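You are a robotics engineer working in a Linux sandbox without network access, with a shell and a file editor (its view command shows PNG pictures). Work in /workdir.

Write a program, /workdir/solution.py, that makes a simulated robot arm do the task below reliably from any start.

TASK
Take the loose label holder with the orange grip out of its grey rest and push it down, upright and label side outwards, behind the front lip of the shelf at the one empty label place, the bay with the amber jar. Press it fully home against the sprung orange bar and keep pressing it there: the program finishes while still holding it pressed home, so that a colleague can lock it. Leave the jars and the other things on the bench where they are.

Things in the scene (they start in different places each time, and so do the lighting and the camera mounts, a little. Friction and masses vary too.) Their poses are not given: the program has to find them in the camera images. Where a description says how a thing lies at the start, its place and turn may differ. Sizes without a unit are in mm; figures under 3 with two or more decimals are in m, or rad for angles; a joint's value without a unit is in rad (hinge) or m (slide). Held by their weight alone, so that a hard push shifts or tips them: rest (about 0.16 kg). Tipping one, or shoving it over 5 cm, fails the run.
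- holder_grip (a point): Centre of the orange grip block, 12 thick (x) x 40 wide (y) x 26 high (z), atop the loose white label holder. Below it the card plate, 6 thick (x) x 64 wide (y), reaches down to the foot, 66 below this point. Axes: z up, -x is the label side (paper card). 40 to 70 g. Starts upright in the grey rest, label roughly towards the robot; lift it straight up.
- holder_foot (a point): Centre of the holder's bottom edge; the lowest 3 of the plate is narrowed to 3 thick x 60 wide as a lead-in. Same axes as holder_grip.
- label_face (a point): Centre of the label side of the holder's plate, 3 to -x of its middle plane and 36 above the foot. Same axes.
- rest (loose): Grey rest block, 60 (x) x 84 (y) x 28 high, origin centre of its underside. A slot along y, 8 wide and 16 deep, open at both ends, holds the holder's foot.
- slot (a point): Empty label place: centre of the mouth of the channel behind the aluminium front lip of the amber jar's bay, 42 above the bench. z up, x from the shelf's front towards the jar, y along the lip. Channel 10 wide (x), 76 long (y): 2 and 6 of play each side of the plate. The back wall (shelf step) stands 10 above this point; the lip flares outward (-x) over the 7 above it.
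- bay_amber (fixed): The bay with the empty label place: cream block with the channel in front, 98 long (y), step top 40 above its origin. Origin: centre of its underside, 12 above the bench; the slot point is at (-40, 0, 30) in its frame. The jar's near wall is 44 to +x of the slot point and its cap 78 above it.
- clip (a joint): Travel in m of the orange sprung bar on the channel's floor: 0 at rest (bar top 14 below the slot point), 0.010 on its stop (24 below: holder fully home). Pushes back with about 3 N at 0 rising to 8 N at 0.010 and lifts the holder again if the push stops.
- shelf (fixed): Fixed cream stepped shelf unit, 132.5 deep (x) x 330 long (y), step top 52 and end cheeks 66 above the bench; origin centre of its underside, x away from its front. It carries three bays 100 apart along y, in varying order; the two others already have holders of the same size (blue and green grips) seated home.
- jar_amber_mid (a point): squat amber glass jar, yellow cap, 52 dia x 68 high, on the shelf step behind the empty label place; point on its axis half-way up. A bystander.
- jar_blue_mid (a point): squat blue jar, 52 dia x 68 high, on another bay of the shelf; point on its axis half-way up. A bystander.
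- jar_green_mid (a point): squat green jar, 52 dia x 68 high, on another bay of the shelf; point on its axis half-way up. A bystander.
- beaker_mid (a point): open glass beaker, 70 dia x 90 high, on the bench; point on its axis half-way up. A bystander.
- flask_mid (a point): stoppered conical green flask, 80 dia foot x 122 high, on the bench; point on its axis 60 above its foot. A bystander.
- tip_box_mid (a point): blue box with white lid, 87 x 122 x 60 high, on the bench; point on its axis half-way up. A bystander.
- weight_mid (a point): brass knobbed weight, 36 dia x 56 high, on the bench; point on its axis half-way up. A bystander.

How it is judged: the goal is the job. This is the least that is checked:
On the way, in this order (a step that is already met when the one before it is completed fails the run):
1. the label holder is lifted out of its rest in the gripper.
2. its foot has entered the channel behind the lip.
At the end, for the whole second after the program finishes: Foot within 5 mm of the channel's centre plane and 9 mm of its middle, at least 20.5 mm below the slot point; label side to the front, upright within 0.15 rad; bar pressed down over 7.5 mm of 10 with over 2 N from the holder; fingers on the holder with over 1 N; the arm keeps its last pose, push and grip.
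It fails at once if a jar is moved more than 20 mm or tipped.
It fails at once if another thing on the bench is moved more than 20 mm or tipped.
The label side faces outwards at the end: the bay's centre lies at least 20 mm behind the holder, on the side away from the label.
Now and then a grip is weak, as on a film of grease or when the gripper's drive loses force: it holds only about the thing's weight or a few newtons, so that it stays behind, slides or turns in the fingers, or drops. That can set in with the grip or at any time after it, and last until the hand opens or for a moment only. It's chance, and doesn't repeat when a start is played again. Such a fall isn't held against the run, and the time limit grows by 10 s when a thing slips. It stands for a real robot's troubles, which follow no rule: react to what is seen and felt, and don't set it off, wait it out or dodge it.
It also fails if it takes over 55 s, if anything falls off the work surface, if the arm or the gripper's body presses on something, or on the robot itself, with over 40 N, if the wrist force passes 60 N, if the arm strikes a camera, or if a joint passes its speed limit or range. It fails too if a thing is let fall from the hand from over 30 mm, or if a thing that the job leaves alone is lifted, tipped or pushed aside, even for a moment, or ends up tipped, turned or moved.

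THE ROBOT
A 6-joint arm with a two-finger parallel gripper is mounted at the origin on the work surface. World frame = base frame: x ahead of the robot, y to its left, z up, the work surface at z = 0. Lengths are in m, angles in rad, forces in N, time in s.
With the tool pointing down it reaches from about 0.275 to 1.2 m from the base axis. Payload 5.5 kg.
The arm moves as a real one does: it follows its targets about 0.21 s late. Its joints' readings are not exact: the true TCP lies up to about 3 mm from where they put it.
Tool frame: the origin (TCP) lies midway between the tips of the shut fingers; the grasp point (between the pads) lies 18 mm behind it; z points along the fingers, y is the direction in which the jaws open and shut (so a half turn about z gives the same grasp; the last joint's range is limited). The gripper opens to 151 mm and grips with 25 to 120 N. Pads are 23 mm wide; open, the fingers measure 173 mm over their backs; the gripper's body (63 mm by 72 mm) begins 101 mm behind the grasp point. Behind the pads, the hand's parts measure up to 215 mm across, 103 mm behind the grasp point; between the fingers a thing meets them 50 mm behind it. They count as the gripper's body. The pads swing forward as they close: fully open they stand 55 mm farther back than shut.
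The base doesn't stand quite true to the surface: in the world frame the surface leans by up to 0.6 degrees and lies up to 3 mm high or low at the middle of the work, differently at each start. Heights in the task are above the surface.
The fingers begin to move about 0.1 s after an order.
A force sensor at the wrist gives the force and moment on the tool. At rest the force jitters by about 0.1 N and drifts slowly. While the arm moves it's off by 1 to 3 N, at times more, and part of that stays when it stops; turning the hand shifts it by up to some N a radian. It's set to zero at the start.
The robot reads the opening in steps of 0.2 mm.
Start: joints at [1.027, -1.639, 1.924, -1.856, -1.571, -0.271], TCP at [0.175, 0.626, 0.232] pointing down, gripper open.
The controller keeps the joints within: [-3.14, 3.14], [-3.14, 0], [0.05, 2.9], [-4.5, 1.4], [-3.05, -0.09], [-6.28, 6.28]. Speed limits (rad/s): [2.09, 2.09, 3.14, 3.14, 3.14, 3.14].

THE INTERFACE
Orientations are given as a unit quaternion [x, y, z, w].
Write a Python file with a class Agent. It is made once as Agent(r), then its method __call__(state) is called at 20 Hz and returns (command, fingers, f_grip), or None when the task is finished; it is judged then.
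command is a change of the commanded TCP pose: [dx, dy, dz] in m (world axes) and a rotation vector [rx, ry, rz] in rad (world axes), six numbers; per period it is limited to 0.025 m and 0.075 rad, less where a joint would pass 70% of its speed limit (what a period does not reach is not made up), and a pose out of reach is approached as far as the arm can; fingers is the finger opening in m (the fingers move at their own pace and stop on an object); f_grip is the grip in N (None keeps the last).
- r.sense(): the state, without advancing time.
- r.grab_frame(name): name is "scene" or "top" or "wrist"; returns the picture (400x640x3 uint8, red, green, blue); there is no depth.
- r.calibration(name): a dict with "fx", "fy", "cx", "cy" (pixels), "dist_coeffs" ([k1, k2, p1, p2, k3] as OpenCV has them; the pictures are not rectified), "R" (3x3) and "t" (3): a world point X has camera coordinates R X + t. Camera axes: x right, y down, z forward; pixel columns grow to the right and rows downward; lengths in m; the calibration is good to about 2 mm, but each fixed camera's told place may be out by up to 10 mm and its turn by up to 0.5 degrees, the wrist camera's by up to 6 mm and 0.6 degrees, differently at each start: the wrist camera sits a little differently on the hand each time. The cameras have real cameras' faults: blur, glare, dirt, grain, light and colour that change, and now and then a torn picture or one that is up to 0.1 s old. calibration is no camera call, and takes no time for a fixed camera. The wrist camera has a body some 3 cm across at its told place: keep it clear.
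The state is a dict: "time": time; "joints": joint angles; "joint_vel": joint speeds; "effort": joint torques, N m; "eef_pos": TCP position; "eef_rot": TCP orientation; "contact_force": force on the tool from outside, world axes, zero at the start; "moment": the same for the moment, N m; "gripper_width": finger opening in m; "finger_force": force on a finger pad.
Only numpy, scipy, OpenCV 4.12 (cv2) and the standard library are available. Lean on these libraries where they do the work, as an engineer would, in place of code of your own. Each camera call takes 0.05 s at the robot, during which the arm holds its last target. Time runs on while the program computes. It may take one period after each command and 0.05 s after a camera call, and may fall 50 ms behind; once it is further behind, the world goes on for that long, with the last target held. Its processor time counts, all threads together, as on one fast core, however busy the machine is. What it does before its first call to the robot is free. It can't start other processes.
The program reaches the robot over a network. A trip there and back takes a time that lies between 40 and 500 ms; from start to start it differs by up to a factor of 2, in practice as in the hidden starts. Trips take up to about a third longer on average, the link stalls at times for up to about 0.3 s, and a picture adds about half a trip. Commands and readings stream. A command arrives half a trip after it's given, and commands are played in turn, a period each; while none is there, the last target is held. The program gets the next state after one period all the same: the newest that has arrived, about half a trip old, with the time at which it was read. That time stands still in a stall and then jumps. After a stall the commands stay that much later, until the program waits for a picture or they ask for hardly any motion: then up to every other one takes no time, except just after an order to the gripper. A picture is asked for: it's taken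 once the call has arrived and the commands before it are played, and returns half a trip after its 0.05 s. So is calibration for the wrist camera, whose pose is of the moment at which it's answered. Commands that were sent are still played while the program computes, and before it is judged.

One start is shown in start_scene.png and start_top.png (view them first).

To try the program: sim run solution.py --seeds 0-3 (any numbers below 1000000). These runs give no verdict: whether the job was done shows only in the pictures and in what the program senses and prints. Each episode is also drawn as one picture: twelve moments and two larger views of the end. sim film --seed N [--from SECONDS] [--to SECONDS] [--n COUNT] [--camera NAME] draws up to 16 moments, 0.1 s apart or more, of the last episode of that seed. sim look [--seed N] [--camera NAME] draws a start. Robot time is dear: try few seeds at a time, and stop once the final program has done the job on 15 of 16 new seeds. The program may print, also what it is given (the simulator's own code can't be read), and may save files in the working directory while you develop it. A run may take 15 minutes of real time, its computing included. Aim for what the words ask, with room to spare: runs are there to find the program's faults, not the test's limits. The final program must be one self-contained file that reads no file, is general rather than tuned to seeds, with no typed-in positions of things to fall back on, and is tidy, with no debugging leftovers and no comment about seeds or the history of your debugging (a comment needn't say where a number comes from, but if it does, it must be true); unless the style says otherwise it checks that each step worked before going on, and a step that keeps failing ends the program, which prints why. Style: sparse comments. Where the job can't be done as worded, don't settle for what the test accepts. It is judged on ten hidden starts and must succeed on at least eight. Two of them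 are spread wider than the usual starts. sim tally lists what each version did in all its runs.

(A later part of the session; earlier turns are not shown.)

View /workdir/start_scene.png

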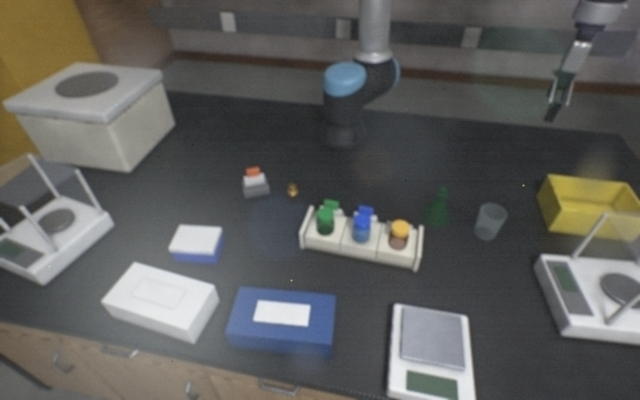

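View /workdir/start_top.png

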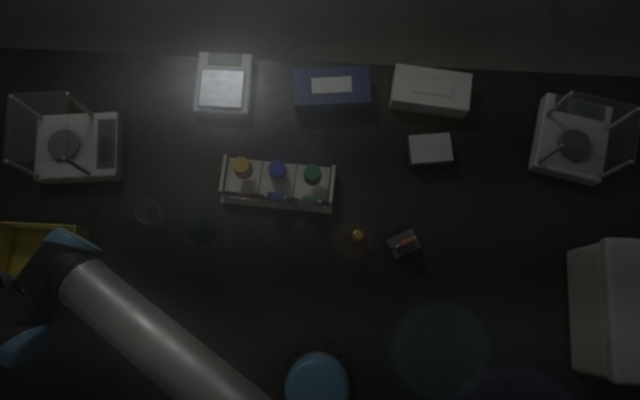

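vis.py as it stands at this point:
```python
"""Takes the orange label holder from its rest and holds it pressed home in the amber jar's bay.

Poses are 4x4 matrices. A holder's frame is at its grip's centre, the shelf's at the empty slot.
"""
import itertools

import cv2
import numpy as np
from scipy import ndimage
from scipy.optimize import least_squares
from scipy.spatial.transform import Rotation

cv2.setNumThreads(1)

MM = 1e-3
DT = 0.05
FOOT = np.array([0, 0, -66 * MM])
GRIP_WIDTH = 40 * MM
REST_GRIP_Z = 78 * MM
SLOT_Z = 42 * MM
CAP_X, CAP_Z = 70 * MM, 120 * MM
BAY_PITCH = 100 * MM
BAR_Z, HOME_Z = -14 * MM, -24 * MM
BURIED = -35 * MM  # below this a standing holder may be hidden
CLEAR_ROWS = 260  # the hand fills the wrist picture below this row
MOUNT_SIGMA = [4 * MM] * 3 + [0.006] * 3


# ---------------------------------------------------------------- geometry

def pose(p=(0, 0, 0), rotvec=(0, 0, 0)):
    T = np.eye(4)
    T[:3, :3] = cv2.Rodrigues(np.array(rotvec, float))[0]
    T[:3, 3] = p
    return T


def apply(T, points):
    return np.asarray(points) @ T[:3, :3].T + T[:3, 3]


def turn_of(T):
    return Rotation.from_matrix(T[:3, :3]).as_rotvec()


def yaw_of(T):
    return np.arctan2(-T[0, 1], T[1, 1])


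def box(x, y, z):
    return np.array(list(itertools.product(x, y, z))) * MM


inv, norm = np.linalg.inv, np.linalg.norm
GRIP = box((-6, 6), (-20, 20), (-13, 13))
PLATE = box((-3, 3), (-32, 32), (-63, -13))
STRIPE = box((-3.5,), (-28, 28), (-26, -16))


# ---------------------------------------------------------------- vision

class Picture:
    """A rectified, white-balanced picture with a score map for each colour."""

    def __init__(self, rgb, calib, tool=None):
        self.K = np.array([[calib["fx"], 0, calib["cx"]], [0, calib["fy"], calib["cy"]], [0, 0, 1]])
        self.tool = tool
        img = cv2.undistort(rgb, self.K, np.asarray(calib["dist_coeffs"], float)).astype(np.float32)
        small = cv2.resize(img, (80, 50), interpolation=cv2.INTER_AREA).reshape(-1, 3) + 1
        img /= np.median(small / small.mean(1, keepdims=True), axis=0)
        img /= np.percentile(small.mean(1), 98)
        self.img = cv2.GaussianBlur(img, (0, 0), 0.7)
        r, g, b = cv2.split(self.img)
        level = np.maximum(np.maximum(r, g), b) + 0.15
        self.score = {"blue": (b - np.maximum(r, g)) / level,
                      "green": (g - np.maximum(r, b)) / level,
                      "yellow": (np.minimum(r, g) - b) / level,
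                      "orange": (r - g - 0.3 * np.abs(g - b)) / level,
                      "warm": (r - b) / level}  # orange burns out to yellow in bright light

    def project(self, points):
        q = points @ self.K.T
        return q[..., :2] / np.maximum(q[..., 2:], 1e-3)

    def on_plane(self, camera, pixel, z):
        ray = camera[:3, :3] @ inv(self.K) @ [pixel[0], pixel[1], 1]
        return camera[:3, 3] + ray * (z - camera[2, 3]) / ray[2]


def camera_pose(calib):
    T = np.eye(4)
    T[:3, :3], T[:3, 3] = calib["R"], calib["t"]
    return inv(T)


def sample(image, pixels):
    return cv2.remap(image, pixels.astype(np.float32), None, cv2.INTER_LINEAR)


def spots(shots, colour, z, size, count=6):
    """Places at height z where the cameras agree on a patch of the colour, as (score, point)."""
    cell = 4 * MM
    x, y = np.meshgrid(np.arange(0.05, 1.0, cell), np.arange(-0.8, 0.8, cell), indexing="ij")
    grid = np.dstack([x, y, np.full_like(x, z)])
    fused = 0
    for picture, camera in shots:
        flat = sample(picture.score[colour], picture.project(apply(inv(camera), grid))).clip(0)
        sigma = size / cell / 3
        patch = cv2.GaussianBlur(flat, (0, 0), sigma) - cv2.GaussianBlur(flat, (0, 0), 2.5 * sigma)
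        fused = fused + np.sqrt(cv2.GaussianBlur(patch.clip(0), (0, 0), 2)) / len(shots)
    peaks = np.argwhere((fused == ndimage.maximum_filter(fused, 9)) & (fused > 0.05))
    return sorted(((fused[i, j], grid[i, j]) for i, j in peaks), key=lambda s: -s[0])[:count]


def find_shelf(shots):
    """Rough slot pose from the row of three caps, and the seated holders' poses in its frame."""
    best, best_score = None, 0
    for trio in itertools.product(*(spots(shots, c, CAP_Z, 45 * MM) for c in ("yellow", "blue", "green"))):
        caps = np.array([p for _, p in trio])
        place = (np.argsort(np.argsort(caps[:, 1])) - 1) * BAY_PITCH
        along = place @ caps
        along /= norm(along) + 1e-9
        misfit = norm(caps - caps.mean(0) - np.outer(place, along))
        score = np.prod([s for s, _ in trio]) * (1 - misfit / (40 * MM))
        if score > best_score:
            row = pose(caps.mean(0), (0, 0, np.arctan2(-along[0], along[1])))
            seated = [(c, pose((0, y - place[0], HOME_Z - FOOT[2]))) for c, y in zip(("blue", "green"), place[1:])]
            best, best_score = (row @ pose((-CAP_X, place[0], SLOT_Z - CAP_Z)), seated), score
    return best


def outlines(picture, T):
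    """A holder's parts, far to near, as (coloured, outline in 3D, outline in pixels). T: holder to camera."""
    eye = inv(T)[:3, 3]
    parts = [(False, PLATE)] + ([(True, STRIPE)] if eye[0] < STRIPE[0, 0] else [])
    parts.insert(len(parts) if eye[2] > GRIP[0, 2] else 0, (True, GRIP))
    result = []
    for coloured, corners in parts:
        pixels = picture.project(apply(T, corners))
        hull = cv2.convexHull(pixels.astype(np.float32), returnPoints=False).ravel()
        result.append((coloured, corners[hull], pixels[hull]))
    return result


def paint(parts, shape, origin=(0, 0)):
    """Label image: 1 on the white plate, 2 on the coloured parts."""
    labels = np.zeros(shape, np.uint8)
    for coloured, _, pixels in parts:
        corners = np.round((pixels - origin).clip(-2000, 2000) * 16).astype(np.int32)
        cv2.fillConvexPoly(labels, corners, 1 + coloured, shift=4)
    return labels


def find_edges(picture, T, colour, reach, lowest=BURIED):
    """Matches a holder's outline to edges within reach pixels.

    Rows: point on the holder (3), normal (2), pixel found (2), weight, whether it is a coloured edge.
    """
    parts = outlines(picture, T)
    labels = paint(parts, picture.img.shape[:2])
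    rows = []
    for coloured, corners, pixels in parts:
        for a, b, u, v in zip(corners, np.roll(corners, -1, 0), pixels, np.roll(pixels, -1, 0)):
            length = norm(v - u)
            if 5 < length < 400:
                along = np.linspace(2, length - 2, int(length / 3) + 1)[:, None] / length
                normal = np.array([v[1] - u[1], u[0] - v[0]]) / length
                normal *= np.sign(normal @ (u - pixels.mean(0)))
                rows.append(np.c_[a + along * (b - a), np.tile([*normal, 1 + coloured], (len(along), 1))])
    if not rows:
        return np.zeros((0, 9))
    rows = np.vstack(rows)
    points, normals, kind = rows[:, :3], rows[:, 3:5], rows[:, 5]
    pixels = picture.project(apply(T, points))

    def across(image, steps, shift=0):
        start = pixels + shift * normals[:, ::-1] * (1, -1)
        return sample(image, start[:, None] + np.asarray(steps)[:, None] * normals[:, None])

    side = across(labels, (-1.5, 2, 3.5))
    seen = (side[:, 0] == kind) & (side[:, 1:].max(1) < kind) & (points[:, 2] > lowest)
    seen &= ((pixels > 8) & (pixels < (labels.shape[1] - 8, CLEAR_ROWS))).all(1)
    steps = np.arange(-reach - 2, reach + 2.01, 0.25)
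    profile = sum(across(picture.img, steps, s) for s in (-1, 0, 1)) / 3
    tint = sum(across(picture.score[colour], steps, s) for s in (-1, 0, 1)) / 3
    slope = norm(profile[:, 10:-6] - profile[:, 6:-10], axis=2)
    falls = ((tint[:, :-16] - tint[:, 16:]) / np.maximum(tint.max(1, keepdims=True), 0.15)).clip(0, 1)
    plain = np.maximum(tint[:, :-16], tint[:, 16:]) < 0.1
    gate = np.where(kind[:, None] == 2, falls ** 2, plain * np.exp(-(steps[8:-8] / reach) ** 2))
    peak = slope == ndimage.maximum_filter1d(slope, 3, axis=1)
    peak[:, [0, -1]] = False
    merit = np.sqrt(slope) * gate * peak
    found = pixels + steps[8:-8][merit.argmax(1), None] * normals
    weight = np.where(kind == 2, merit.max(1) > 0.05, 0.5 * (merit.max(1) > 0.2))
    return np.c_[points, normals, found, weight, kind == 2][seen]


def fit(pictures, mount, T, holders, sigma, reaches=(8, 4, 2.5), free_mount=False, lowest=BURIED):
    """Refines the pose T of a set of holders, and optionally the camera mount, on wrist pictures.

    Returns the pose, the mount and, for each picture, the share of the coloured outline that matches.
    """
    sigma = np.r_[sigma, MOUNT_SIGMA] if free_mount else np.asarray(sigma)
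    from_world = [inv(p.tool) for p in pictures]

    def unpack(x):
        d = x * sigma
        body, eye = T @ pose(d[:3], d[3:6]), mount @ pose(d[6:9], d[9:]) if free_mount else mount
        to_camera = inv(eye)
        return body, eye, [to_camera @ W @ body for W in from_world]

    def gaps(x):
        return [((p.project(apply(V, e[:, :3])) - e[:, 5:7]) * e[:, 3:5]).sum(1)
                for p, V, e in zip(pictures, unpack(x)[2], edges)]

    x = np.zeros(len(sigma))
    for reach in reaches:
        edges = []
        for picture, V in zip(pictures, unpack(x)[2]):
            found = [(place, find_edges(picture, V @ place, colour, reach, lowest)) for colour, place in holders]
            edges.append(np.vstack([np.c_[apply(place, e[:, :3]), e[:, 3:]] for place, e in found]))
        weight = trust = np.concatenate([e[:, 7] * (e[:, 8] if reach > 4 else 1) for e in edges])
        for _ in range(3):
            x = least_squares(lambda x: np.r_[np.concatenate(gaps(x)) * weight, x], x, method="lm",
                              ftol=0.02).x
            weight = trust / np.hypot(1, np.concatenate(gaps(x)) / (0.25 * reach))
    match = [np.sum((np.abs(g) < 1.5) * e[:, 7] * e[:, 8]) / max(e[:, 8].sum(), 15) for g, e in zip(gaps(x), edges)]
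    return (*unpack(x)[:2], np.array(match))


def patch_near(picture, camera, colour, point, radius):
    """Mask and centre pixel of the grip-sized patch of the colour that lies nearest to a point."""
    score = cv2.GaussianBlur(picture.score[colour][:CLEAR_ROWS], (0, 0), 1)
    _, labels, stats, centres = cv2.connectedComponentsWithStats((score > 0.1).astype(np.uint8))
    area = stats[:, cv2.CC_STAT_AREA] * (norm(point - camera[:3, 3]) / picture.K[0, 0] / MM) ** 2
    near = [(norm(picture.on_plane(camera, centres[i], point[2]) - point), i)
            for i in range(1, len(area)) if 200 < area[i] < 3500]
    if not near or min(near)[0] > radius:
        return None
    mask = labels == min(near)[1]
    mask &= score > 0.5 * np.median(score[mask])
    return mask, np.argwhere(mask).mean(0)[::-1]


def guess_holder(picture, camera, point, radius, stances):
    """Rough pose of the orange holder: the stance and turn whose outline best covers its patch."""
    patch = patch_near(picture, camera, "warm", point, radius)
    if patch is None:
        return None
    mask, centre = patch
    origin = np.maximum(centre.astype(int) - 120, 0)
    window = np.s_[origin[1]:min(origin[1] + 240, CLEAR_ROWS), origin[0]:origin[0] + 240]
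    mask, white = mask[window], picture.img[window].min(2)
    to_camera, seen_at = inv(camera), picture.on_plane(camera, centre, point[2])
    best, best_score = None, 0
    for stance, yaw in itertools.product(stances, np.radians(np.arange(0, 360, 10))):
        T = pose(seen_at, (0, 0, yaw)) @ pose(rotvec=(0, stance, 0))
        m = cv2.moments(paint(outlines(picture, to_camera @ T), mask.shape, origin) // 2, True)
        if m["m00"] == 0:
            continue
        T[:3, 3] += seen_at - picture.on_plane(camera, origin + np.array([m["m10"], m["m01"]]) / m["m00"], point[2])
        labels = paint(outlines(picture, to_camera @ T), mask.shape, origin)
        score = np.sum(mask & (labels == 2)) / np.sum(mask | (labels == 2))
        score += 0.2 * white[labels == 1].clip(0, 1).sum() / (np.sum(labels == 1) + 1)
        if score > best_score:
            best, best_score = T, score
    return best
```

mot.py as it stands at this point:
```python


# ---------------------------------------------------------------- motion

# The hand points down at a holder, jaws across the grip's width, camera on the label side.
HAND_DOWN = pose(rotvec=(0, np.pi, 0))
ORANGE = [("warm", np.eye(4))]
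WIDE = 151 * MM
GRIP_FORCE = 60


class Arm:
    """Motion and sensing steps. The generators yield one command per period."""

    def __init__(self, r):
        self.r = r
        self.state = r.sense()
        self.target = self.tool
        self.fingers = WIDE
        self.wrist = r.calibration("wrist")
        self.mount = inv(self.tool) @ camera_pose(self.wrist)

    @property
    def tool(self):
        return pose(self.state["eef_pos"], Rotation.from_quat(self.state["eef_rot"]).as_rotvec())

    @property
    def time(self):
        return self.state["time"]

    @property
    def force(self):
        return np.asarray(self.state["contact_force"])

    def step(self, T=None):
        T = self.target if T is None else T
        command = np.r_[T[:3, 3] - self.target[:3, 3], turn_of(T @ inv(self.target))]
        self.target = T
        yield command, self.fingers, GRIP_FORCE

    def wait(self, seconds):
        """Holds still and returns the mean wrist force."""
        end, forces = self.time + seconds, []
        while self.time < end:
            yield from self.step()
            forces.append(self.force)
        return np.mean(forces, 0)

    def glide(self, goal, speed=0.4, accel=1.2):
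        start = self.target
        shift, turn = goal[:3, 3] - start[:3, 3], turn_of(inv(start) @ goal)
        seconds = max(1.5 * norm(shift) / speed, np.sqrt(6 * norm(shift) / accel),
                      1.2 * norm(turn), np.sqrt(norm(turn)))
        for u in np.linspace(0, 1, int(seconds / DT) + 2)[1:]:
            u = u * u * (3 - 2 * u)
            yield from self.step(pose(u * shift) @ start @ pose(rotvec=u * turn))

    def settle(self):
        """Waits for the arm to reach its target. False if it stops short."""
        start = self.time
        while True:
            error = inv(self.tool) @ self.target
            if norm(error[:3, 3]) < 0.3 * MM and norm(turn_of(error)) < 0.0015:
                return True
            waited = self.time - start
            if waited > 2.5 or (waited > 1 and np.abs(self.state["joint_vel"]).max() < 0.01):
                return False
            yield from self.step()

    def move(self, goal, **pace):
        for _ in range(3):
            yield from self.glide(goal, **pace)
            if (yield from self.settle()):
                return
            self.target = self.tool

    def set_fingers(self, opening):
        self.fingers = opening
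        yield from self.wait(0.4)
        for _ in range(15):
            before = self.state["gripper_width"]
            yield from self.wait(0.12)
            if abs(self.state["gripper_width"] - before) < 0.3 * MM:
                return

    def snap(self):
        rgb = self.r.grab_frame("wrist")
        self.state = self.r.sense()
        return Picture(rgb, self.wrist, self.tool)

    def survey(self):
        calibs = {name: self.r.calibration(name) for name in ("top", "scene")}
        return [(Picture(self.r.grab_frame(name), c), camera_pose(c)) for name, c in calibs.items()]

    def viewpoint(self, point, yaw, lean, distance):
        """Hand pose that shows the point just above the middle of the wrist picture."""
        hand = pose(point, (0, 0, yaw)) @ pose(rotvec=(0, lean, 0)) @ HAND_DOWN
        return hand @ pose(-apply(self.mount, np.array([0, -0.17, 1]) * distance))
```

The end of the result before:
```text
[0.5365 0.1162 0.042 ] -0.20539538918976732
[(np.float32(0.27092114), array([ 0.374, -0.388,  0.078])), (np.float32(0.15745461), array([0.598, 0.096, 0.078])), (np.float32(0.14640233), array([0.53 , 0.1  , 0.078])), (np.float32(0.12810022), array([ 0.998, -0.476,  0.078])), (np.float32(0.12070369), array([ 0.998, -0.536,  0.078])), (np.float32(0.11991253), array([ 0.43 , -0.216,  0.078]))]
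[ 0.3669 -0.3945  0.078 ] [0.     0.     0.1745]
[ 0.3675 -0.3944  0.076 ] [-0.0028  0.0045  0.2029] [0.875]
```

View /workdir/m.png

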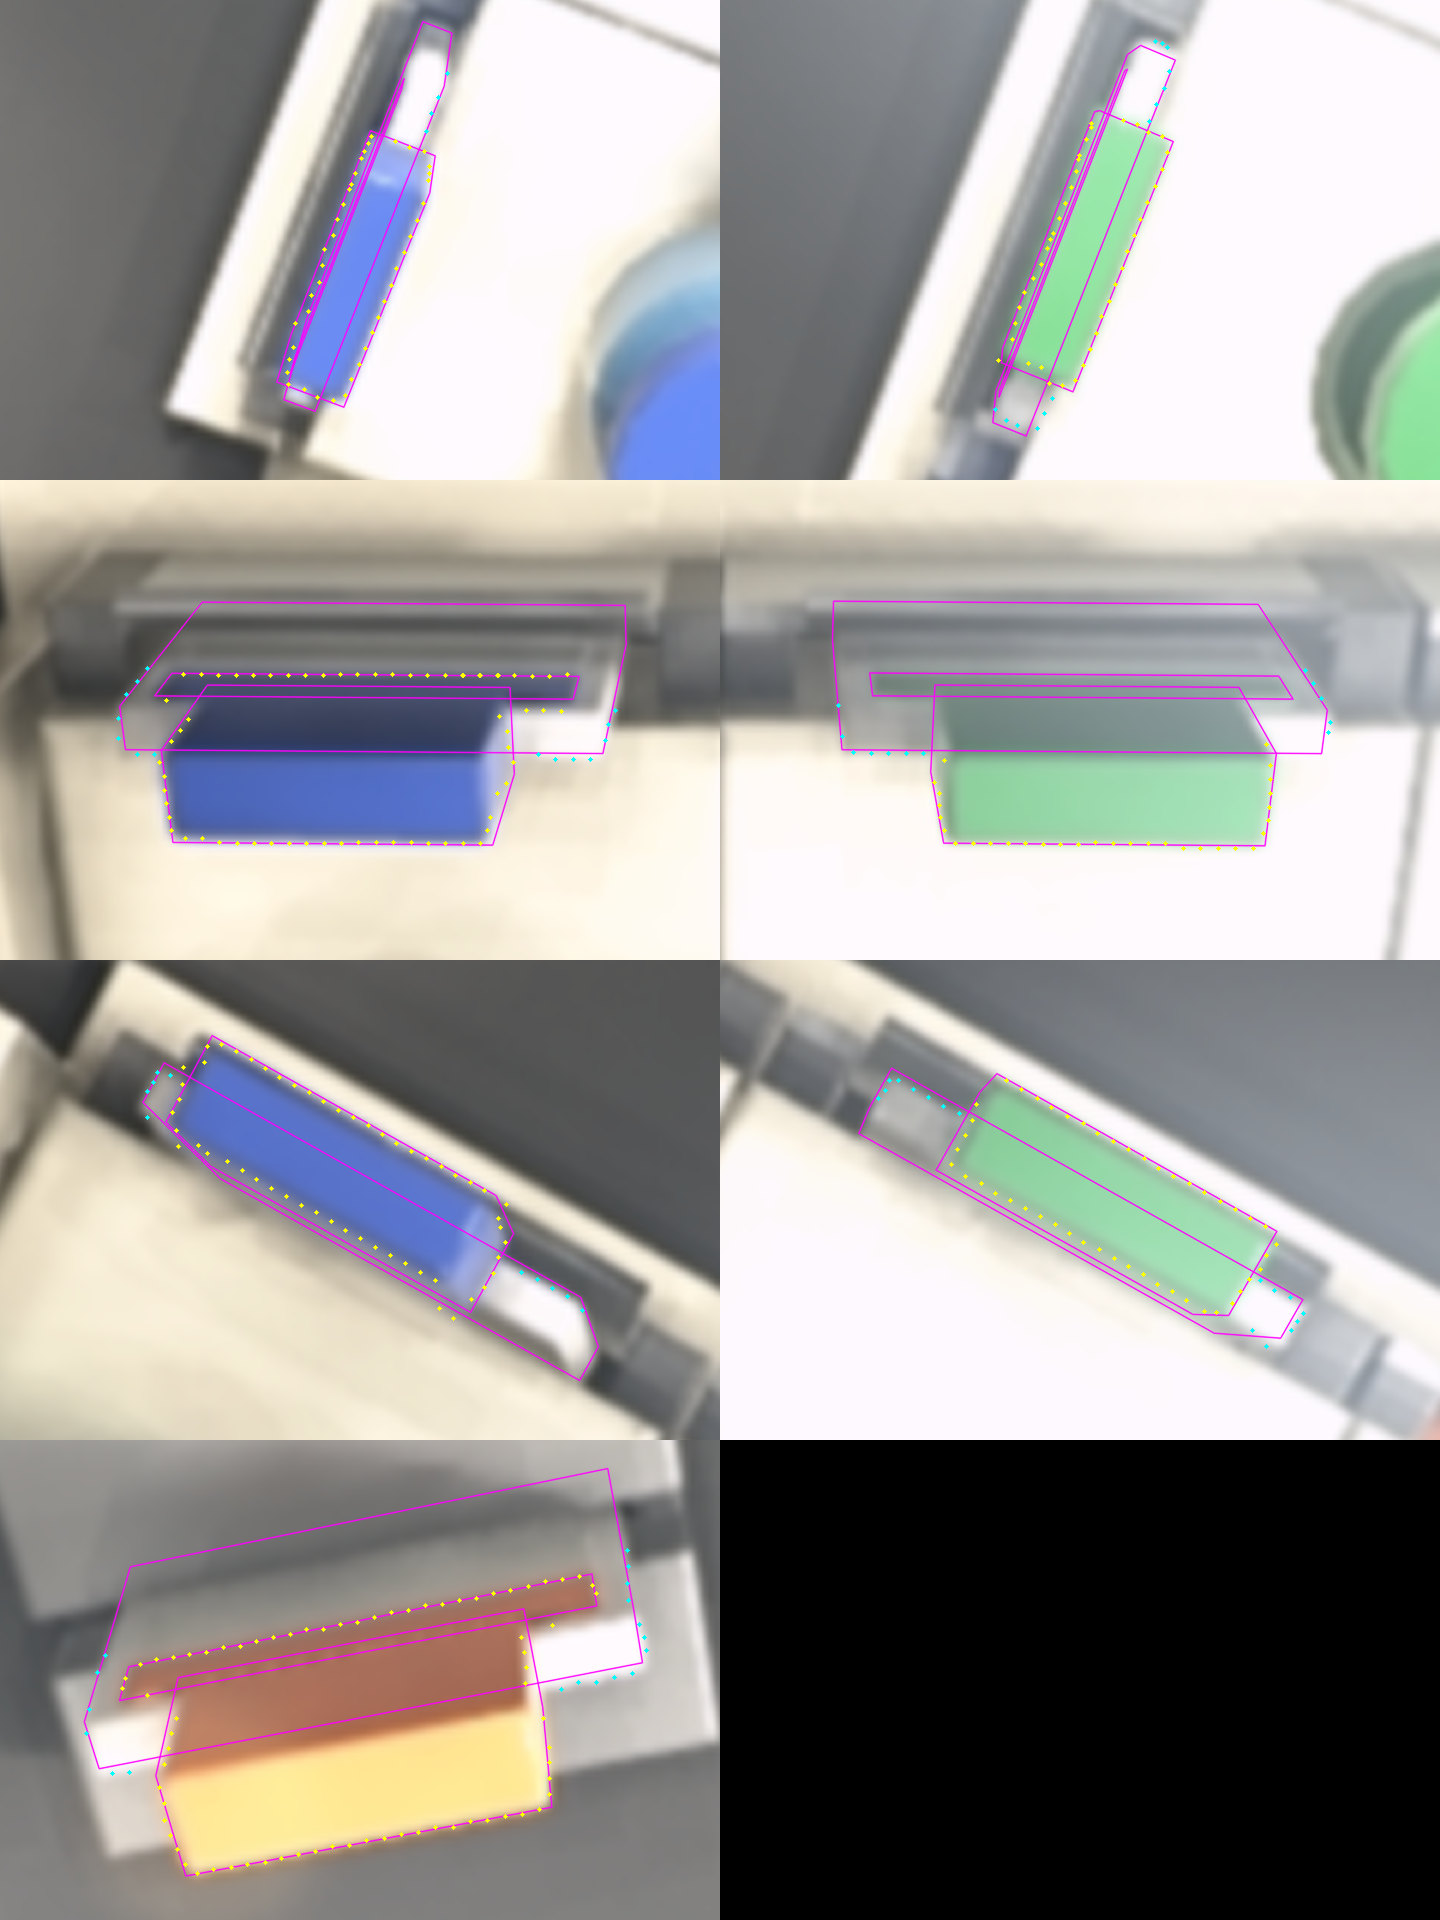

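```bash
cd /workdir; python3 - <<'E'
s=open('vis.py').read()
a=s.index("def outlines(");b=s.index("def guess_holder(")
new='''def outlines(picture, T):
    """A holder's parts, far to near, as (kind, outline in 3D, outline in pixels). T: holder to camera."""
    eye = inv(T)[:3, 3]
    axis = np.abs(eye).argmax()
    plate = [(WHITE, PLATE)] + ([(TINTED, STRIPE)] if eye[0] < STRIPE[0, 0] else [])
    grip = [(TINTED, GRIP), (FACE, GRIP[GRIP[:, axis] * eye[axis] > 0])]
    result = []
    for kind, corners in plate + grip if eye[2] > GRIP[0, 2] else grip + plate:
        pixels = picture.project(apply(T, corners))
        hull = cv2.convexHull(pixels.astype(np.float32), returnPoints=False).ravel()
        result.append((kind, corners[hull], pixels[hull]))
    return result


def paint(parts, shape, origin=(0, 0)):
    labels = np.zeros(shape, np.uint8)
    for kind, _, pixels in parts:
        corners = np.round((pixels - origin).clip(-2000, 2000) * 16).astype(np.int32)
        cv2.fillConvexPoly(labels, corners, kind, shift=4)
    return labels


def along_edge(picture, T, a, b, inside):
    """Points on the edge a-b, each with the picture normal that points away from inside."""
    u, v, w = picture.project(apply(T, [a, b, inside]))
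    length = norm(v - u)
    if not 5 < length < 600:
        return np.zeros((0, 5))
    share = np.linspace(2, length - 2, int(length / 3) + 1)[:, None] / length
    normal = np.array([v[1] - u[1], u[0] - v[0]]) / length
    return np.c_[a + share * (b - a), np.tile(normal * np.sign(normal @ (u - w)), (len(share), 1))]


def across(image, pixels, normals, steps):
    return sample(image, pixels[:, None] + np.asarray(steps)[:, None] * normals[:, None])


def scan(image, pixels, normals, reach):
    """Profiles across edges: offsets, the values just inside and outside of each, and the slope."""
    steps = np.arange(-reach - 2, reach + 2.01, 0.25)
    tangents = normals[:, ::-1] * (1, -1)
    profile = sum(across(image, pixels + s * tangents, normals, steps) for s in (-1, 0, 1)) / 3
    return steps[8:-8], profile[:, :-16], profile[:, 16:], profile[:, 10:-6] - profile[:, 6:-10]


def strongest(slope, gate):
    """Index and merit of the best gated edge in each profile."""
    slope = norm(slope, axis=2)
    peak = slope == ndimage.maximum_filter1d(slope, 3, axis=1)
    peak[:, [0, -1]] = False
    merit = np.sqrt(slope) * gate * peak
    return merit.argmax(1), merit.max(1)


def in_view(picture, pixels):
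    return ((pixels > 8) & (pixels < (picture.img.shape[1] - 8, CLEAR_ROWS))).all(1)


# Matches are rows of: model point (3), normal (2), pixel found (2), weight, whether it rates the fit.
NO_MATCHES = np.zeros((0, 9))


def match_holder(picture, T, reach, colour="warm"):
    parts = outlines(picture, T)
    if reach > 4:
        parts = [part for part in parts if part[0] != FACE]
    labels = paint(parts, picture.img.shape[:2])
    edges = [(kind, along_edge(picture, T, a, b, corners.mean(0)))
             for kind, corners, _ in parts for a, b in zip(corners, np.roll(corners, -1, 0))]
    rows = np.vstack([np.c_[e, np.full(len(e), kind)] for kind, e in edges])
    if not len(rows):
        return NO_MATCHES
    points, normals, kind = rows[:, :3], rows[:, 3:5], rows[:, 5]
    pixels = picture.project(apply(T, points))
    side = across(labels, pixels, normals, (-1.5, -3, 2, 3.5))
    seen = (side[:, 0] == kind) & (side[:, 1] <= kind) & (side[:, 2:].max(1) < kind)
    seen &= in_view(picture, pixels) & (points[:, 2] > BURIED)

    steps, inner, _, slope = scan(picture.img, pixels, normals, reach)
    _, tint_in, tint_out, _ = scan(picture.score[colour], pixels, normals, reach)
    face = np.median(picture.img[labels == FACE], axis=0) if (labels == FACE).any() else 0
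    gates = {WHITE: (np.maximum(tint_in, tint_out) < 0.2) * np.exp(-(steps / reach) ** 2) * (reach <= 4) / 4,
             TINTED: ((tint_in - tint_out) / np.maximum(tint_in.max(1, keepdims=True), 0.15)).clip(0, 1) ** 2,
             FACE: (tint_in > 0.04) / (1 + (norm(inner - face, axis=2) / 0.15) ** 2)}
    index, merit = strongest(slope, sum((kind[:, None] == k) * gate for k, gate in gates.items()))
    weight = (merit > 0.05) * np.where(kind == WHITE, 0.5, 1)
    return np.c_[points, normals, pixels + steps[index, None] * normals, weight, kind > WHITE][seen]


def match_patch(picture, T, reach, colour):
    patch = patch_near(picture, colour, T[:3, 3], reach, (250, 1300))
    if patch is None:
        return NO_MATCHES
    return np.array([[0, 0, GRIP[1, 2], *normal, *patch[1], 2, 1] for normal in np.eye(2)])


def match_step(picture, T, reach):
    """The bright top edge of the empty channel's back wall."""
    rows = along_edge(picture, T, *STEP_EDGE, STEP_EDGE.mean(0) + (20 * MM, 0, 0))
    if not len(rows):
        return NO_MATCHES
    pixels, normals = picture.project(apply(T, rows[:, :3])), rows[:, 3:]
    steps, inner, outer, slope = scan(picture.img, pixels, normals, reach)
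    index, merit = strongest(slope, (inner - outer)[..., 1].clip(0))
    return np.c_[rows, pixels + steps[index, None] * normals, merit > 0.03, np.ones(len(rows))][in_view(picture, pixels)]


def match_shelf(picture, T, reach, seated):
    rows = [match_step(picture, T, reach)] if reach <= 4 else []
    for colour, place in seated:
        found = (match_patch if reach > 20 else match_holder)(picture, T @ place, reach, colour)
        rows.append(np.c_[apply(place, found[:, :3]), found[:, 3:]])
    return np.vstack(rows)


def fit(pictures, mount, T, match, sigma, reaches):
    """Refines the pose T on wrist pictures; with 12 sigmas, the camera's mount as well.

    Returns the pose, the mount and, for each picture, the share of the outline that agrees.
    """
    from_world = [inv(p.tool) for p in pictures]

    def unpack(x):
        d = x * sigma
        body, eye = T @ pose(d[:3], d[3:6]), mount @ pose(d[6:9], d[9:]) if len(d) > 6 else mount
        to_camera = inv(eye)
        return body, eye, [to_camera @ W @ body for W in from_world]

    def gaps(x):
        return [((p.project(apply(V, m[:, :3])) - m[:, 5:7]) * m[:, 3:5]).sum(1)
                for p, V, m in zip(pictures, unpack(x)[2], matches)]

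    x = np.zeros(len(sigma))
    for reach in reaches:
        matches = [match(picture, V, reach) for picture, V in zip(pictures, unpack(x)[2])]
        weight = trust = np.vstack(matches)[:, 7] * 0.6
        for _ in range(3):
            x = least_squares(lambda x: np.r_[np.concatenate(gaps(x)) * weight, x], x, method="lm", ftol=0.05).x
            weight = trust / np.hypot(1, np.concatenate(gaps(x)) / min(0.25 * reach, 3))
    agree = [np.sum((np.abs(g) < 1.5) * m[:, 7] * m[:, 8]) / max(m[:, 8].sum(), 15) for g, m in zip(gaps(x), matches)]
    return (*unpack(x)[:2], np.array(agree))


def patch_near(picture, colour, point, reach, areas):
    """Mask and centre pixel of the nearest patch to a point in camera coordinates. Areas in mm2."""
    score = cv2.GaussianBlur(picture.score[colour][:CLEAR_ROWS], (0, 0), 1)
    for level in (0.08, 0.14, 0.22, 0.3):
        _, labels, stats, centres = cv2.connectedComponentsWithStats((score > level).astype(np.uint8))
        area = stats[:, cv2.CC_STAT_AREA] * (point[2] / picture.K[0, 0] / MM) ** 2
        distance = norm(centres - picture.project(point), axis=1)
        masks = [labels == i for i in np.flatnonzero((area > areas[0]) & (area < areas[1]) & (distance < reach))]
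        masks = [m & (score > 0.5 * np.median(score[m])) for m in masks if score[m].max() > 1.4 * level]
        if masks:
            patches = [(m, np.argwhere(m).mean(0)[::-1]) for m in masks]
            return min(patches, key=lambda patch: norm(patch[1] - picture.project(point)))
    return None


'''
s=s[:a]+new+s[b:]
s=s.replace('patch_near(picture, camera, "warm", point, radius)','patch_near(picture, "warm", apply(inv(camera), point), 80, (300, 2800))').replace("camera, point, radius, stances","camera, point, stances")
s=s.replace("np.sum(mask & (labels == 2)) / np.sum(mask | (labels == 2))","np.sum(mask & (labels > WHITE)) / np.sum(mask | (labels > WHITE))").replace("labels == 1","labels == WHITE").replace("origin) // 2, True","origin) // TINTED, True")
s=s.replace("(-26, -16))\n","(-26, -14))\nSTEP_EDGE = box((5,), (-36, 36), (10,))\nWHITE, TINTED, FACE = 1, 2, 3  # plate, coloured parts, the grip's face that is turned most to the camera\n")
open('vis.py','w').write(s)
s=open('mot.py').read()
s=s.replace('ORANGE = [("warm", np.eye(4))]\n','')
a=s.index("    def viewpoint")
s=s[:a]+'''    def viewpoint(self, eye, yaw, lean):
        """Hand pose that puts the wrist camera at the point eye."""
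        return pose(eye, (0, 0, yaw)) @ pose(rotvec=(0, lean, 0)) @ HAND_DOWN @ pose(-self.mount[:3, 3])

    def feel_down(self, travel, speed, limit, zero, give=False):
        """Lowers the hand until the upward force passes the limit. With give, it yields sideways."""
        floor, deadline = self.target[2, 3] - travel, self.time + travel / speed + 3
        while self.time < deadline:
            force = self.force - zero
            if force[2] > limit:
                yield from self.step(pose((0, 0, self.tool[2, 3] - force[2] / STIFFNESS - self.target[2, 3])) @ self.target)
                return True
            if self.tool[2, 3] < floor + 0.5 * MM + max(force[2], 0) / STIFFNESS:
                break
            # The target never runs far ahead of the last reading, so a stalled link cannot build up force.
            z = max(self.target[2, 3] - speed * DT, floor, self.tool[2, 3] - 3.8 * MM)
            aside = give * 0.03 * MM * (force[:2] - force[:2].clip(-1, 1)).clip(-5, 5)
            yield from self.step(pose((*aside, z - self.target[2, 3])) @ self.target)
        return False
'''
s=s.replace("GRIP_FORCE = 60\n","GRIP_FORCE = 60\nSTIFFNESS = 11 / MM  # of the arm, vertically, N/m\n")
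open('mot.py','w').write(s)
E
sed -i 's/^import itertools/import itertools\nfrom functools import partial/' vis.py
cat > p2.py <<'E'
class Agent(Arm):
    def __init__(s,r):
        super().__init__(Rec(r)); s.g=s.run()
    def __call__(s,st):
        s.state=st
        if getattr(s,'tr',None): s.tr()
        return next(s.g,None)
    def run(s):
        shots=s.survey(); S,seated=find_shelf(shots); g=spots(shots,'orange',.078,.025)[0][1]
        mid=sum(p[1,3] for _,p in seated)/3;P=[]
        for eye,dy,lean in(((0,.04,.44),-1.5,0),((0,.03,.29),0,.4),((0,-.04,.29),0,0)):
            yield from s.move(s.viewpoint(apply(S,np.add(eye,(0,mid,0))),yaw_of(S)+dy,lean));P.append(s.snap());print(s.time,s.tool[:3,3],s.state['joints'])
        m0=s.mount;S,s.mount,q=fit(P,m0,S,partial(match_shelf,seated=seated),[.02,.02,.003,.007,.007,.1]+MOUNT_SIGMA,(50,6,4,2.5))
        print('shelf',S[:3,3],turn_of(S),s.mount[:3,3]-m0[:3,3],turn_of(inv(m0)@s.mount),q)
        yield from s.move(s.viewpoint(g+(-.12,0,.23),0,-.3));P=[s.snap()];print(s.time,s.tool[:3,3],s.state['joints'])
        H=guess_holder(P[0],s.tool@s.mount,g,[0]);sg=[.01,.01,.004,.01,.02,.2]
        H,_,q=fit(P,s.mount,H,match_holder,sg,(8,4,2.5));print(H[:3,3],turn_of(H),q)
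        H=pose(H[:3,3],(0,0,yaw_of(H)));s.fingers=.07
        yield from s.move(H@pose((0.04,0,.02))@HAND_DOWN);P.append(s.snap())
        H,_,q=fit(P,s.mount,H,match_holder,sg,(8,4,2.5));print(H[:3,3],turn_of(H),q);H1=H
        H=pose(H[:3,3],(0,0,yaw_of(H)));s.fingers=.05
        yield from s.glide(H@pose((0,0,.02))@HAND_DOWN)
        yield from s.move(H@pose((0,0,-.011))@HAND_DOWN);f0=yield from s.wait(.2);s.snap()
        s.tr=lambda:print('%.2f %.2f %.2f'%(s.time,(s.tool[2,3]-H[2,3])*1e3,(s.target[2,3]-H[2,3])*1e3),(s.force-f0).round(1),s.state['gripper_width'],s.state['finger_force']) if norm(s.force-f0)>.8 else 0
        print((yield from s.feel_down(.014,.008,2,f0)))
        yield from s.move(pose((0,0,.003))@s.target)
        yield from s.set_fingers(0.0);print(s.state['gripper_width'],s.state['finger_force'],s.force-f0);s.tr=None
        G=inv(s.tool)@H1;print(G[:3,3])
        def inhand(G):
            p=s.snap();T,_,q=fit([p],s.mount,s.tool@G,match_holder,[.0007,.002,.006,.01,.1,.02],(8,4,2.5));G=inv(s.tool)@T
            print('hand',s.time,G[:3,3],turn_of(HAND_DOWN@G),apply(G,FOOT),q,s.state['finger_force']);return G
        inhand(G)
        yield from s.move(pose((0,0,.03))@s.target);G=inhand(G)
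        yield from s.glide(pose((0,0,.095))@s.target)
        yield from s.glide(S@pose((0,0,.066+.095))@inv(G))
        yield from s.move(S@pose((-0.008,0,.066+.016))@inv(G));inhand(G)
        yield from s.move(S@pose((-0.0005,0,.066+.014))@inv(G));inhand(G)
        f0=yield from s.wait(.2)
        s.tr=lambda:print('%.2f %.2f'%(s.time,apply(inv(S)@s.target@G,FOOT)[2]*1e3),(apply(inv(S)@s.tool@G,FOOT)*1e3).round(2),(s.force-f0).round(1)) if norm(s.force-f0)>.8 and round(s.time/.05)%2 else 0
        print((yield from s.feel_down(.05,.012,12,f0,True)))
        yield from s.wait(.8)
        inhand(G)
E
cat vis.py mot.py log.py p2.py > probe2.py; sim run probe2.py --seeds 2-3
```

```text
seed 2: ran (28.09 s, 0.23 s of it while the program computed)
  peaks (forces smoothed over 0.04 s; joint_speed as a share of its limit): {'wrist_N': 38.39, 'joint_speed': 0.46}
  printed:
    LOG d/run_188396125
    3.825 [ 0.4971 -0.0216  0.2595] [-0.4006 -1.9323  2.0996 -1.7381 -1.5708 -1.8368]
    6.375 [0.508  0.034  0.0952] [-0.2633 -1.5207  2.0396 -1.6903 -1.5933 -3.1947]
    7.8917 [ 0.5849 -0.0535  0.1095] [-0.392  -1.6612  2.1781 -2.0875 -1.5708 -3.3282]
    shelf [0.5292 0.1104 0.041 ] [ 0.0016  0.0032 -0.2074] [ 0.0037 -0.0021 -0.003 ] [ 0.0023 -0.0017 -0.0067] [0.9798 0.9235 0.9425]
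    10.2167 [ 0.4026 -0.4022  0.1179] [-1.3162 -1.8252  2.3453 -2.1687 -1.2808 -4.4464]
    [ 0.3686 -0.3939  0.0757] [-0.0023  0.011   0.2071] [0.9429]
    [ 0.3693 -0.3938  0.0742] [-0.0028  0.0172  0.2077] [0.9333 0.885 ]
    14.29 -16.31 -18.60 [-0.4  2.5  6.9] 0.050094 3.675356637686491
    14.34 -16.48 -16.94 [-0.5  3.6 12. ] 0.050094 6.1697010369971395
    True
    14.39 -16.59 -16.17 [-0.8  4.4 17.4] 0.050094 8.774748816504143
    14.44 -16.68 -14.72 [-1.   5.4 22.2] 0.050094 11.105258439201862
    14.49 -16.63 -13.94 [-0.7  4.7 19.1] 0.050094 9.59076134255156
    14.54 -16.47 -13.94 [-0.5  2.  11. ] 0.050094 5.651479144580662
    14.59 -16.21 -13.94 [0.  0.1 2.3] 0.050094 1.1717688626504241
    15.14 -13.95 -13.94 [-0.3 -0.   3.2] 0.039798 3.6964792013168335
    15.19 -13.49 -13.94 [-0.8  1.4  6. ] 0.037818 60.22207855623492
    15.24 -13.51 -13.94 [-0.5  1.1  6.8] 0.037818 60.35184080898034
    15.29 -13.51 -13.94 [-0.6  1.   6.9] 0.037818 60.35240529103248
    15.33 -13.51 -13.94 [-0.6  1.1  6.8] 0.037818 60.351758922806766
    15.39 -13.51 -13.94 [-0.5  1.   6.8] 0.037818 60.35080939194813
    15.44 -13.51 -13.94 [-0.4  1.   6.8] 0.037818 60.350113081331074
    0.037818 60.350113081331074 [-0.4453  1.0488  6.7652]
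    [ 0.0001  0.0004 -0.0135]
    hand 15.6 [-0.0002 -0.0007 -0.0128] [-0.0006  0.0195  0.0006] [ 0.0011 -0.0007  0.0532] [0.7632] 60.34971863292412
    hand 16.6583 [-0.0001 -0.0007 -0.013 ] [-0.0007  0.0189 -0.0008] [ 0.0012 -0.0008  0.053 ] [0.7719] 61.04576467375695
    hand 20.875 [-0.0005 -0.0004 -0.0113] [-0.0026  0.0157  0.0067] [ 0.0005 -0.0005  0.0546] [0.6667] 61.08495508707371
    hand 21.6833 [-0.0005 -0.0006 -0.0116] [-0.0021  0.0103  0.0021] [ 0.0002 -0.0007  0.0544] [0.6053] 61.084473291330355
    24.53 -16.73 [ -0.38  -0.03 -13.57] [-0.7 -0.3  3.1]
    24.63 -17.72 [ -0.26  -0.01 -14.37] [-0.7 -0.2  3.3]
    24.73 -18.66 [ -0.22  -0.01 -15.4 ] [-0.8 -0.3  3.6]
    24.83 -19.74 [ -0.2   -0.   -16.46] [-1.   0.1  4.3]
    24.93 -20.75 [ -0.15  -0.   -17.42] [-1.   0.1  4.8]
    25.03 -21.70 [ -0.1    0.01 -18.39] [-1.1  0.1  5.1]
    25.06 -22.19 [ -0.1    0.   -18.66] [-1.   0.1  5.2]
    25.06 -22.46 [ -0.1    0.   -18.66] [-1.   0.1  5.2]
    25.06 -22.46 [ -0.1    0.   -18.66] [-1.   0.1  5.2]
    25.23 -22.46 [ -0.01   0.02 -20.32] [-0.8  0.1  6.1]
    25.33 -23.66 [  0.     0.02 -20.95] [-1.2 -0.1  6.3]
    25.43 -24.86 [  0.04   0.03 -21.49] [-1.3  0.1  6.6]
    25.53 -25.49 [  0.08   0.03 -22.03] [-1.3  0.   7.2]
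    25.63 -26.22 [  0.11   0.02 -22.88] [-1.3  0.1  7.7]
    25.73 -27.18 [  0.25   0.03 -23.74] [-2.9 -0.1 16.1]
    25.77 -25.21 [  0.54   0.04 -23.82] [-4.5 -0.2 20.3]
    True
    25.83 -25.21 [  0.86   0.04 -23.94] [-6.4 -0.1 26.6]
    25.93 -25.21 [  1.4    0.07 -24.14] [-9.6 -0.2 37.8]
    26.13 -25.21 [  1.16   0.07 -23.94] [-7.5  0.  27.3]
    26.23 -25.21 [  1.     0.06 -23.89] [-6.5 -0.2 24.9]
    26.27 -25.21 [  0.96   0.05 -23.89] [-6.4 -0.1 24.4]
    26.33 -25.21 [  0.93   0.06 -23.88] [-6.2 -0.1 24.1]
    26.43 -25.21 [  0.9    0.06 -23.89] [-6.  -0.2 23.7]
    26.53 -25.21 [  0.91   0.05 -23.87] [-6.  -0.1 23.6]
    hand 26.7583 [-0.0006  0.0004 -0.0121] [-0.0022  0.0292  0.0058] [0.0014 0.0002 0.0539] [0.6609] 63.88832273812113
seed 3: ran (26.52 s, 0.23 s of it while the program computed)
  peaks (forces smoothed over 0.04 s; joint_speed as a share of its limit): {'wrist_N': 40.37, 'joint_speed': 0.43}
  printed:
    LOG d/run_188396125
    3.875 [ 0.5376 -0.0516  0.2595] [-0.4238 -1.8499  2.0455 -1.7665 -1.5708 -2.1253]
    6.4 [0.5335 0.0048 0.0952] [-0.2348 -1.4738  1.9918 -1.7044 -1.6841 -3.414 ]
    7.9167 [ 0.6306 -0.0595  0.1095] [-0.3723 -1.5804  2.1023 -2.0926 -1.5708 -3.5738]
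    shelf [ 0.548  -0.1013  0.04  ] [-0.0017 -0.0028  0.04  ] [ 0.     -0.001   0.0005] [ 0.0017  0.0015 -0.0037] [0.962  0.8095 0.8299]
    10.1 [ 0.494  -0.4032  0.1202] [-1.1417 -1.7027  2.2598 -2.2558 -1.2988 -4.2657]
    [ 0.4731 -0.3829  0.0737] [-0.0007  0.0038  0.1919] [0.951]
    [ 0.4729 -0.3828  0.0738] [-0.0012 -0.0023  0.1907] [0.9412 0.4737]
    14.04 -16.08 -18.20 [-0.6  1.9  6.9] 0.050094 3.4612580142220395
    14.09 -16.17 -16.70 [-0.8  2.9 11.2] 0.050094 5.5544836233048045
    True
    14.14 -16.29 -15.93 [-1.   3.8 15.8] 0.050094 7.86009615329931
    14.19 -16.34 -14.48 [-0.7  4.3 18.4] 0.050094 9.242934181820601
    14.24 -16.25 -13.70 [-0.5  3.3 14.2] 0.050094 7.173898397013545
    14.29 -16.09 -13.70 [0.2 0.5 6.3] 0.050094 3.219132840167731
    14.84 -13.59 -13.70 [-2.6  7.4 22.3] 0.038015999999999994 54.11658704280853
    14.89 -13.25 -13.70 [-0.4  0.6  5.9] 0.03762 60.72614409483549
    14.94 -13.25 -13.70 [-0.3  0.6  6. ] 0.03762 60.792956092490066
    14.99 -13.26 -13.70 [-0.3  0.5  6. ] 0.03762 60.794215598082246
    15.04 -13.25 -13.70 [-0.4  0.4  6. ] 0.03762 60.7933971355169
    15.09 -13.25 -13.70 [-0.2  0.5  5.9] 0.03762 60.79381748532796
    15.14 -13.25 -13.70 [-0.3  0.5  5.8] 0.03762 60.794084663559715
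    0.03762 60.794084663559715 [-0.3229  0.527   5.8458]
    [ 0.0002  0.0004 -0.0132]
    hand 15.2667 [-0.0004  0.0008 -0.0126] [-0.0023  0.0058  0.0044] [-0.      0.0007  0.0534] [0.6522] 60.79390484470423
    hand 16.3 [-0.0003  0.0005 -0.0121] [-0.002   0.0196  0.0039] [0.001  0.0004 0.0538] [0.6435] 61.034413134237866
    hand 19.5333 [-0.0008  0.0006 -0.0107] [-0.0035  0.0172  0.0109] [0.0003 0.0004 0.0553] [0.6435] 61.049751910808254
    hand 20.3167 [-0.0009  0.0006 -0.0105] [-0.0036  0.0162  0.0113] [0.0002 0.0003 0.0555] [0.6053] 61.050304191185205
    23.27 -19.00 [ -0.58   0.06 -15.87] [-0.   0.6  3. ]
    23.37 -20.17 [ -0.45   0.01 -16.93] [-0.   0.4  3.6]
    23.57 -22.47 [ -0.38  -0.01 -19.23] [-0.3  0.9  4.4]
    23.67 -23.60 [ -0.35  -0.02 -20.36] [-0.5  0.8  5. ]
    23.77 -24.72 [ -0.32  -0.03 -21.48] [-0.6  0.9  5.6]
    23.87 -25.83 [ -0.29  -0.04 -22.58] [-0.6  1.3  6.4]
    23.97 -26.93 [ -0.26  -0.05 -23.68] [-0.7  1.2  6.8]
    24.07 -28.03 [ -0.23  -0.06 -24.77] [-0.7  1.4  7.2]
    24.17 -29.10 [ -0.2   -0.07 -25.84] [-1.2  1.2  9. ]
    24.27 -28.05 [  0.49  -0.26 -26.23] [-6.1  6.8 30.3]
    True
    24.37 -28.05 [  1.22  -0.51 -26.44] [-7.7  6.5 41.9]
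    24.47 -28.05 [  1.29  -0.62 -26.34] [-7.5  6.7 36.4]
    24.57 -28.05 [  1.17  -0.6  -26.28] [-6.7  6.  33.4]
    24.77 -28.05 [  1.07  -0.58 -26.26] [-6.1  5.6 31.8]
    24.87 -28.05 [  1.07  -0.58 -26.25] [-6.1  5.6 31.7]
    24.97 -28.05 [  1.06  -0.58 -26.26] [-6.   5.6 31.6]
    25.07 -28.05 [  1.06  -0.57 -26.26] [-6.   5.5 31.6]
    hand 25.2 [-0.0008  0.0011 -0.0138] [-0.003  -0.0845  0.0138] [-0.0064  0.001   0.0519] [0.48] 64.70840989432418
seed 2 drawn, picture: /workdir/pics/film_5_2.png
seed 3 drawn, picture: /workdir/pics/film_5_3.png
2 run
```

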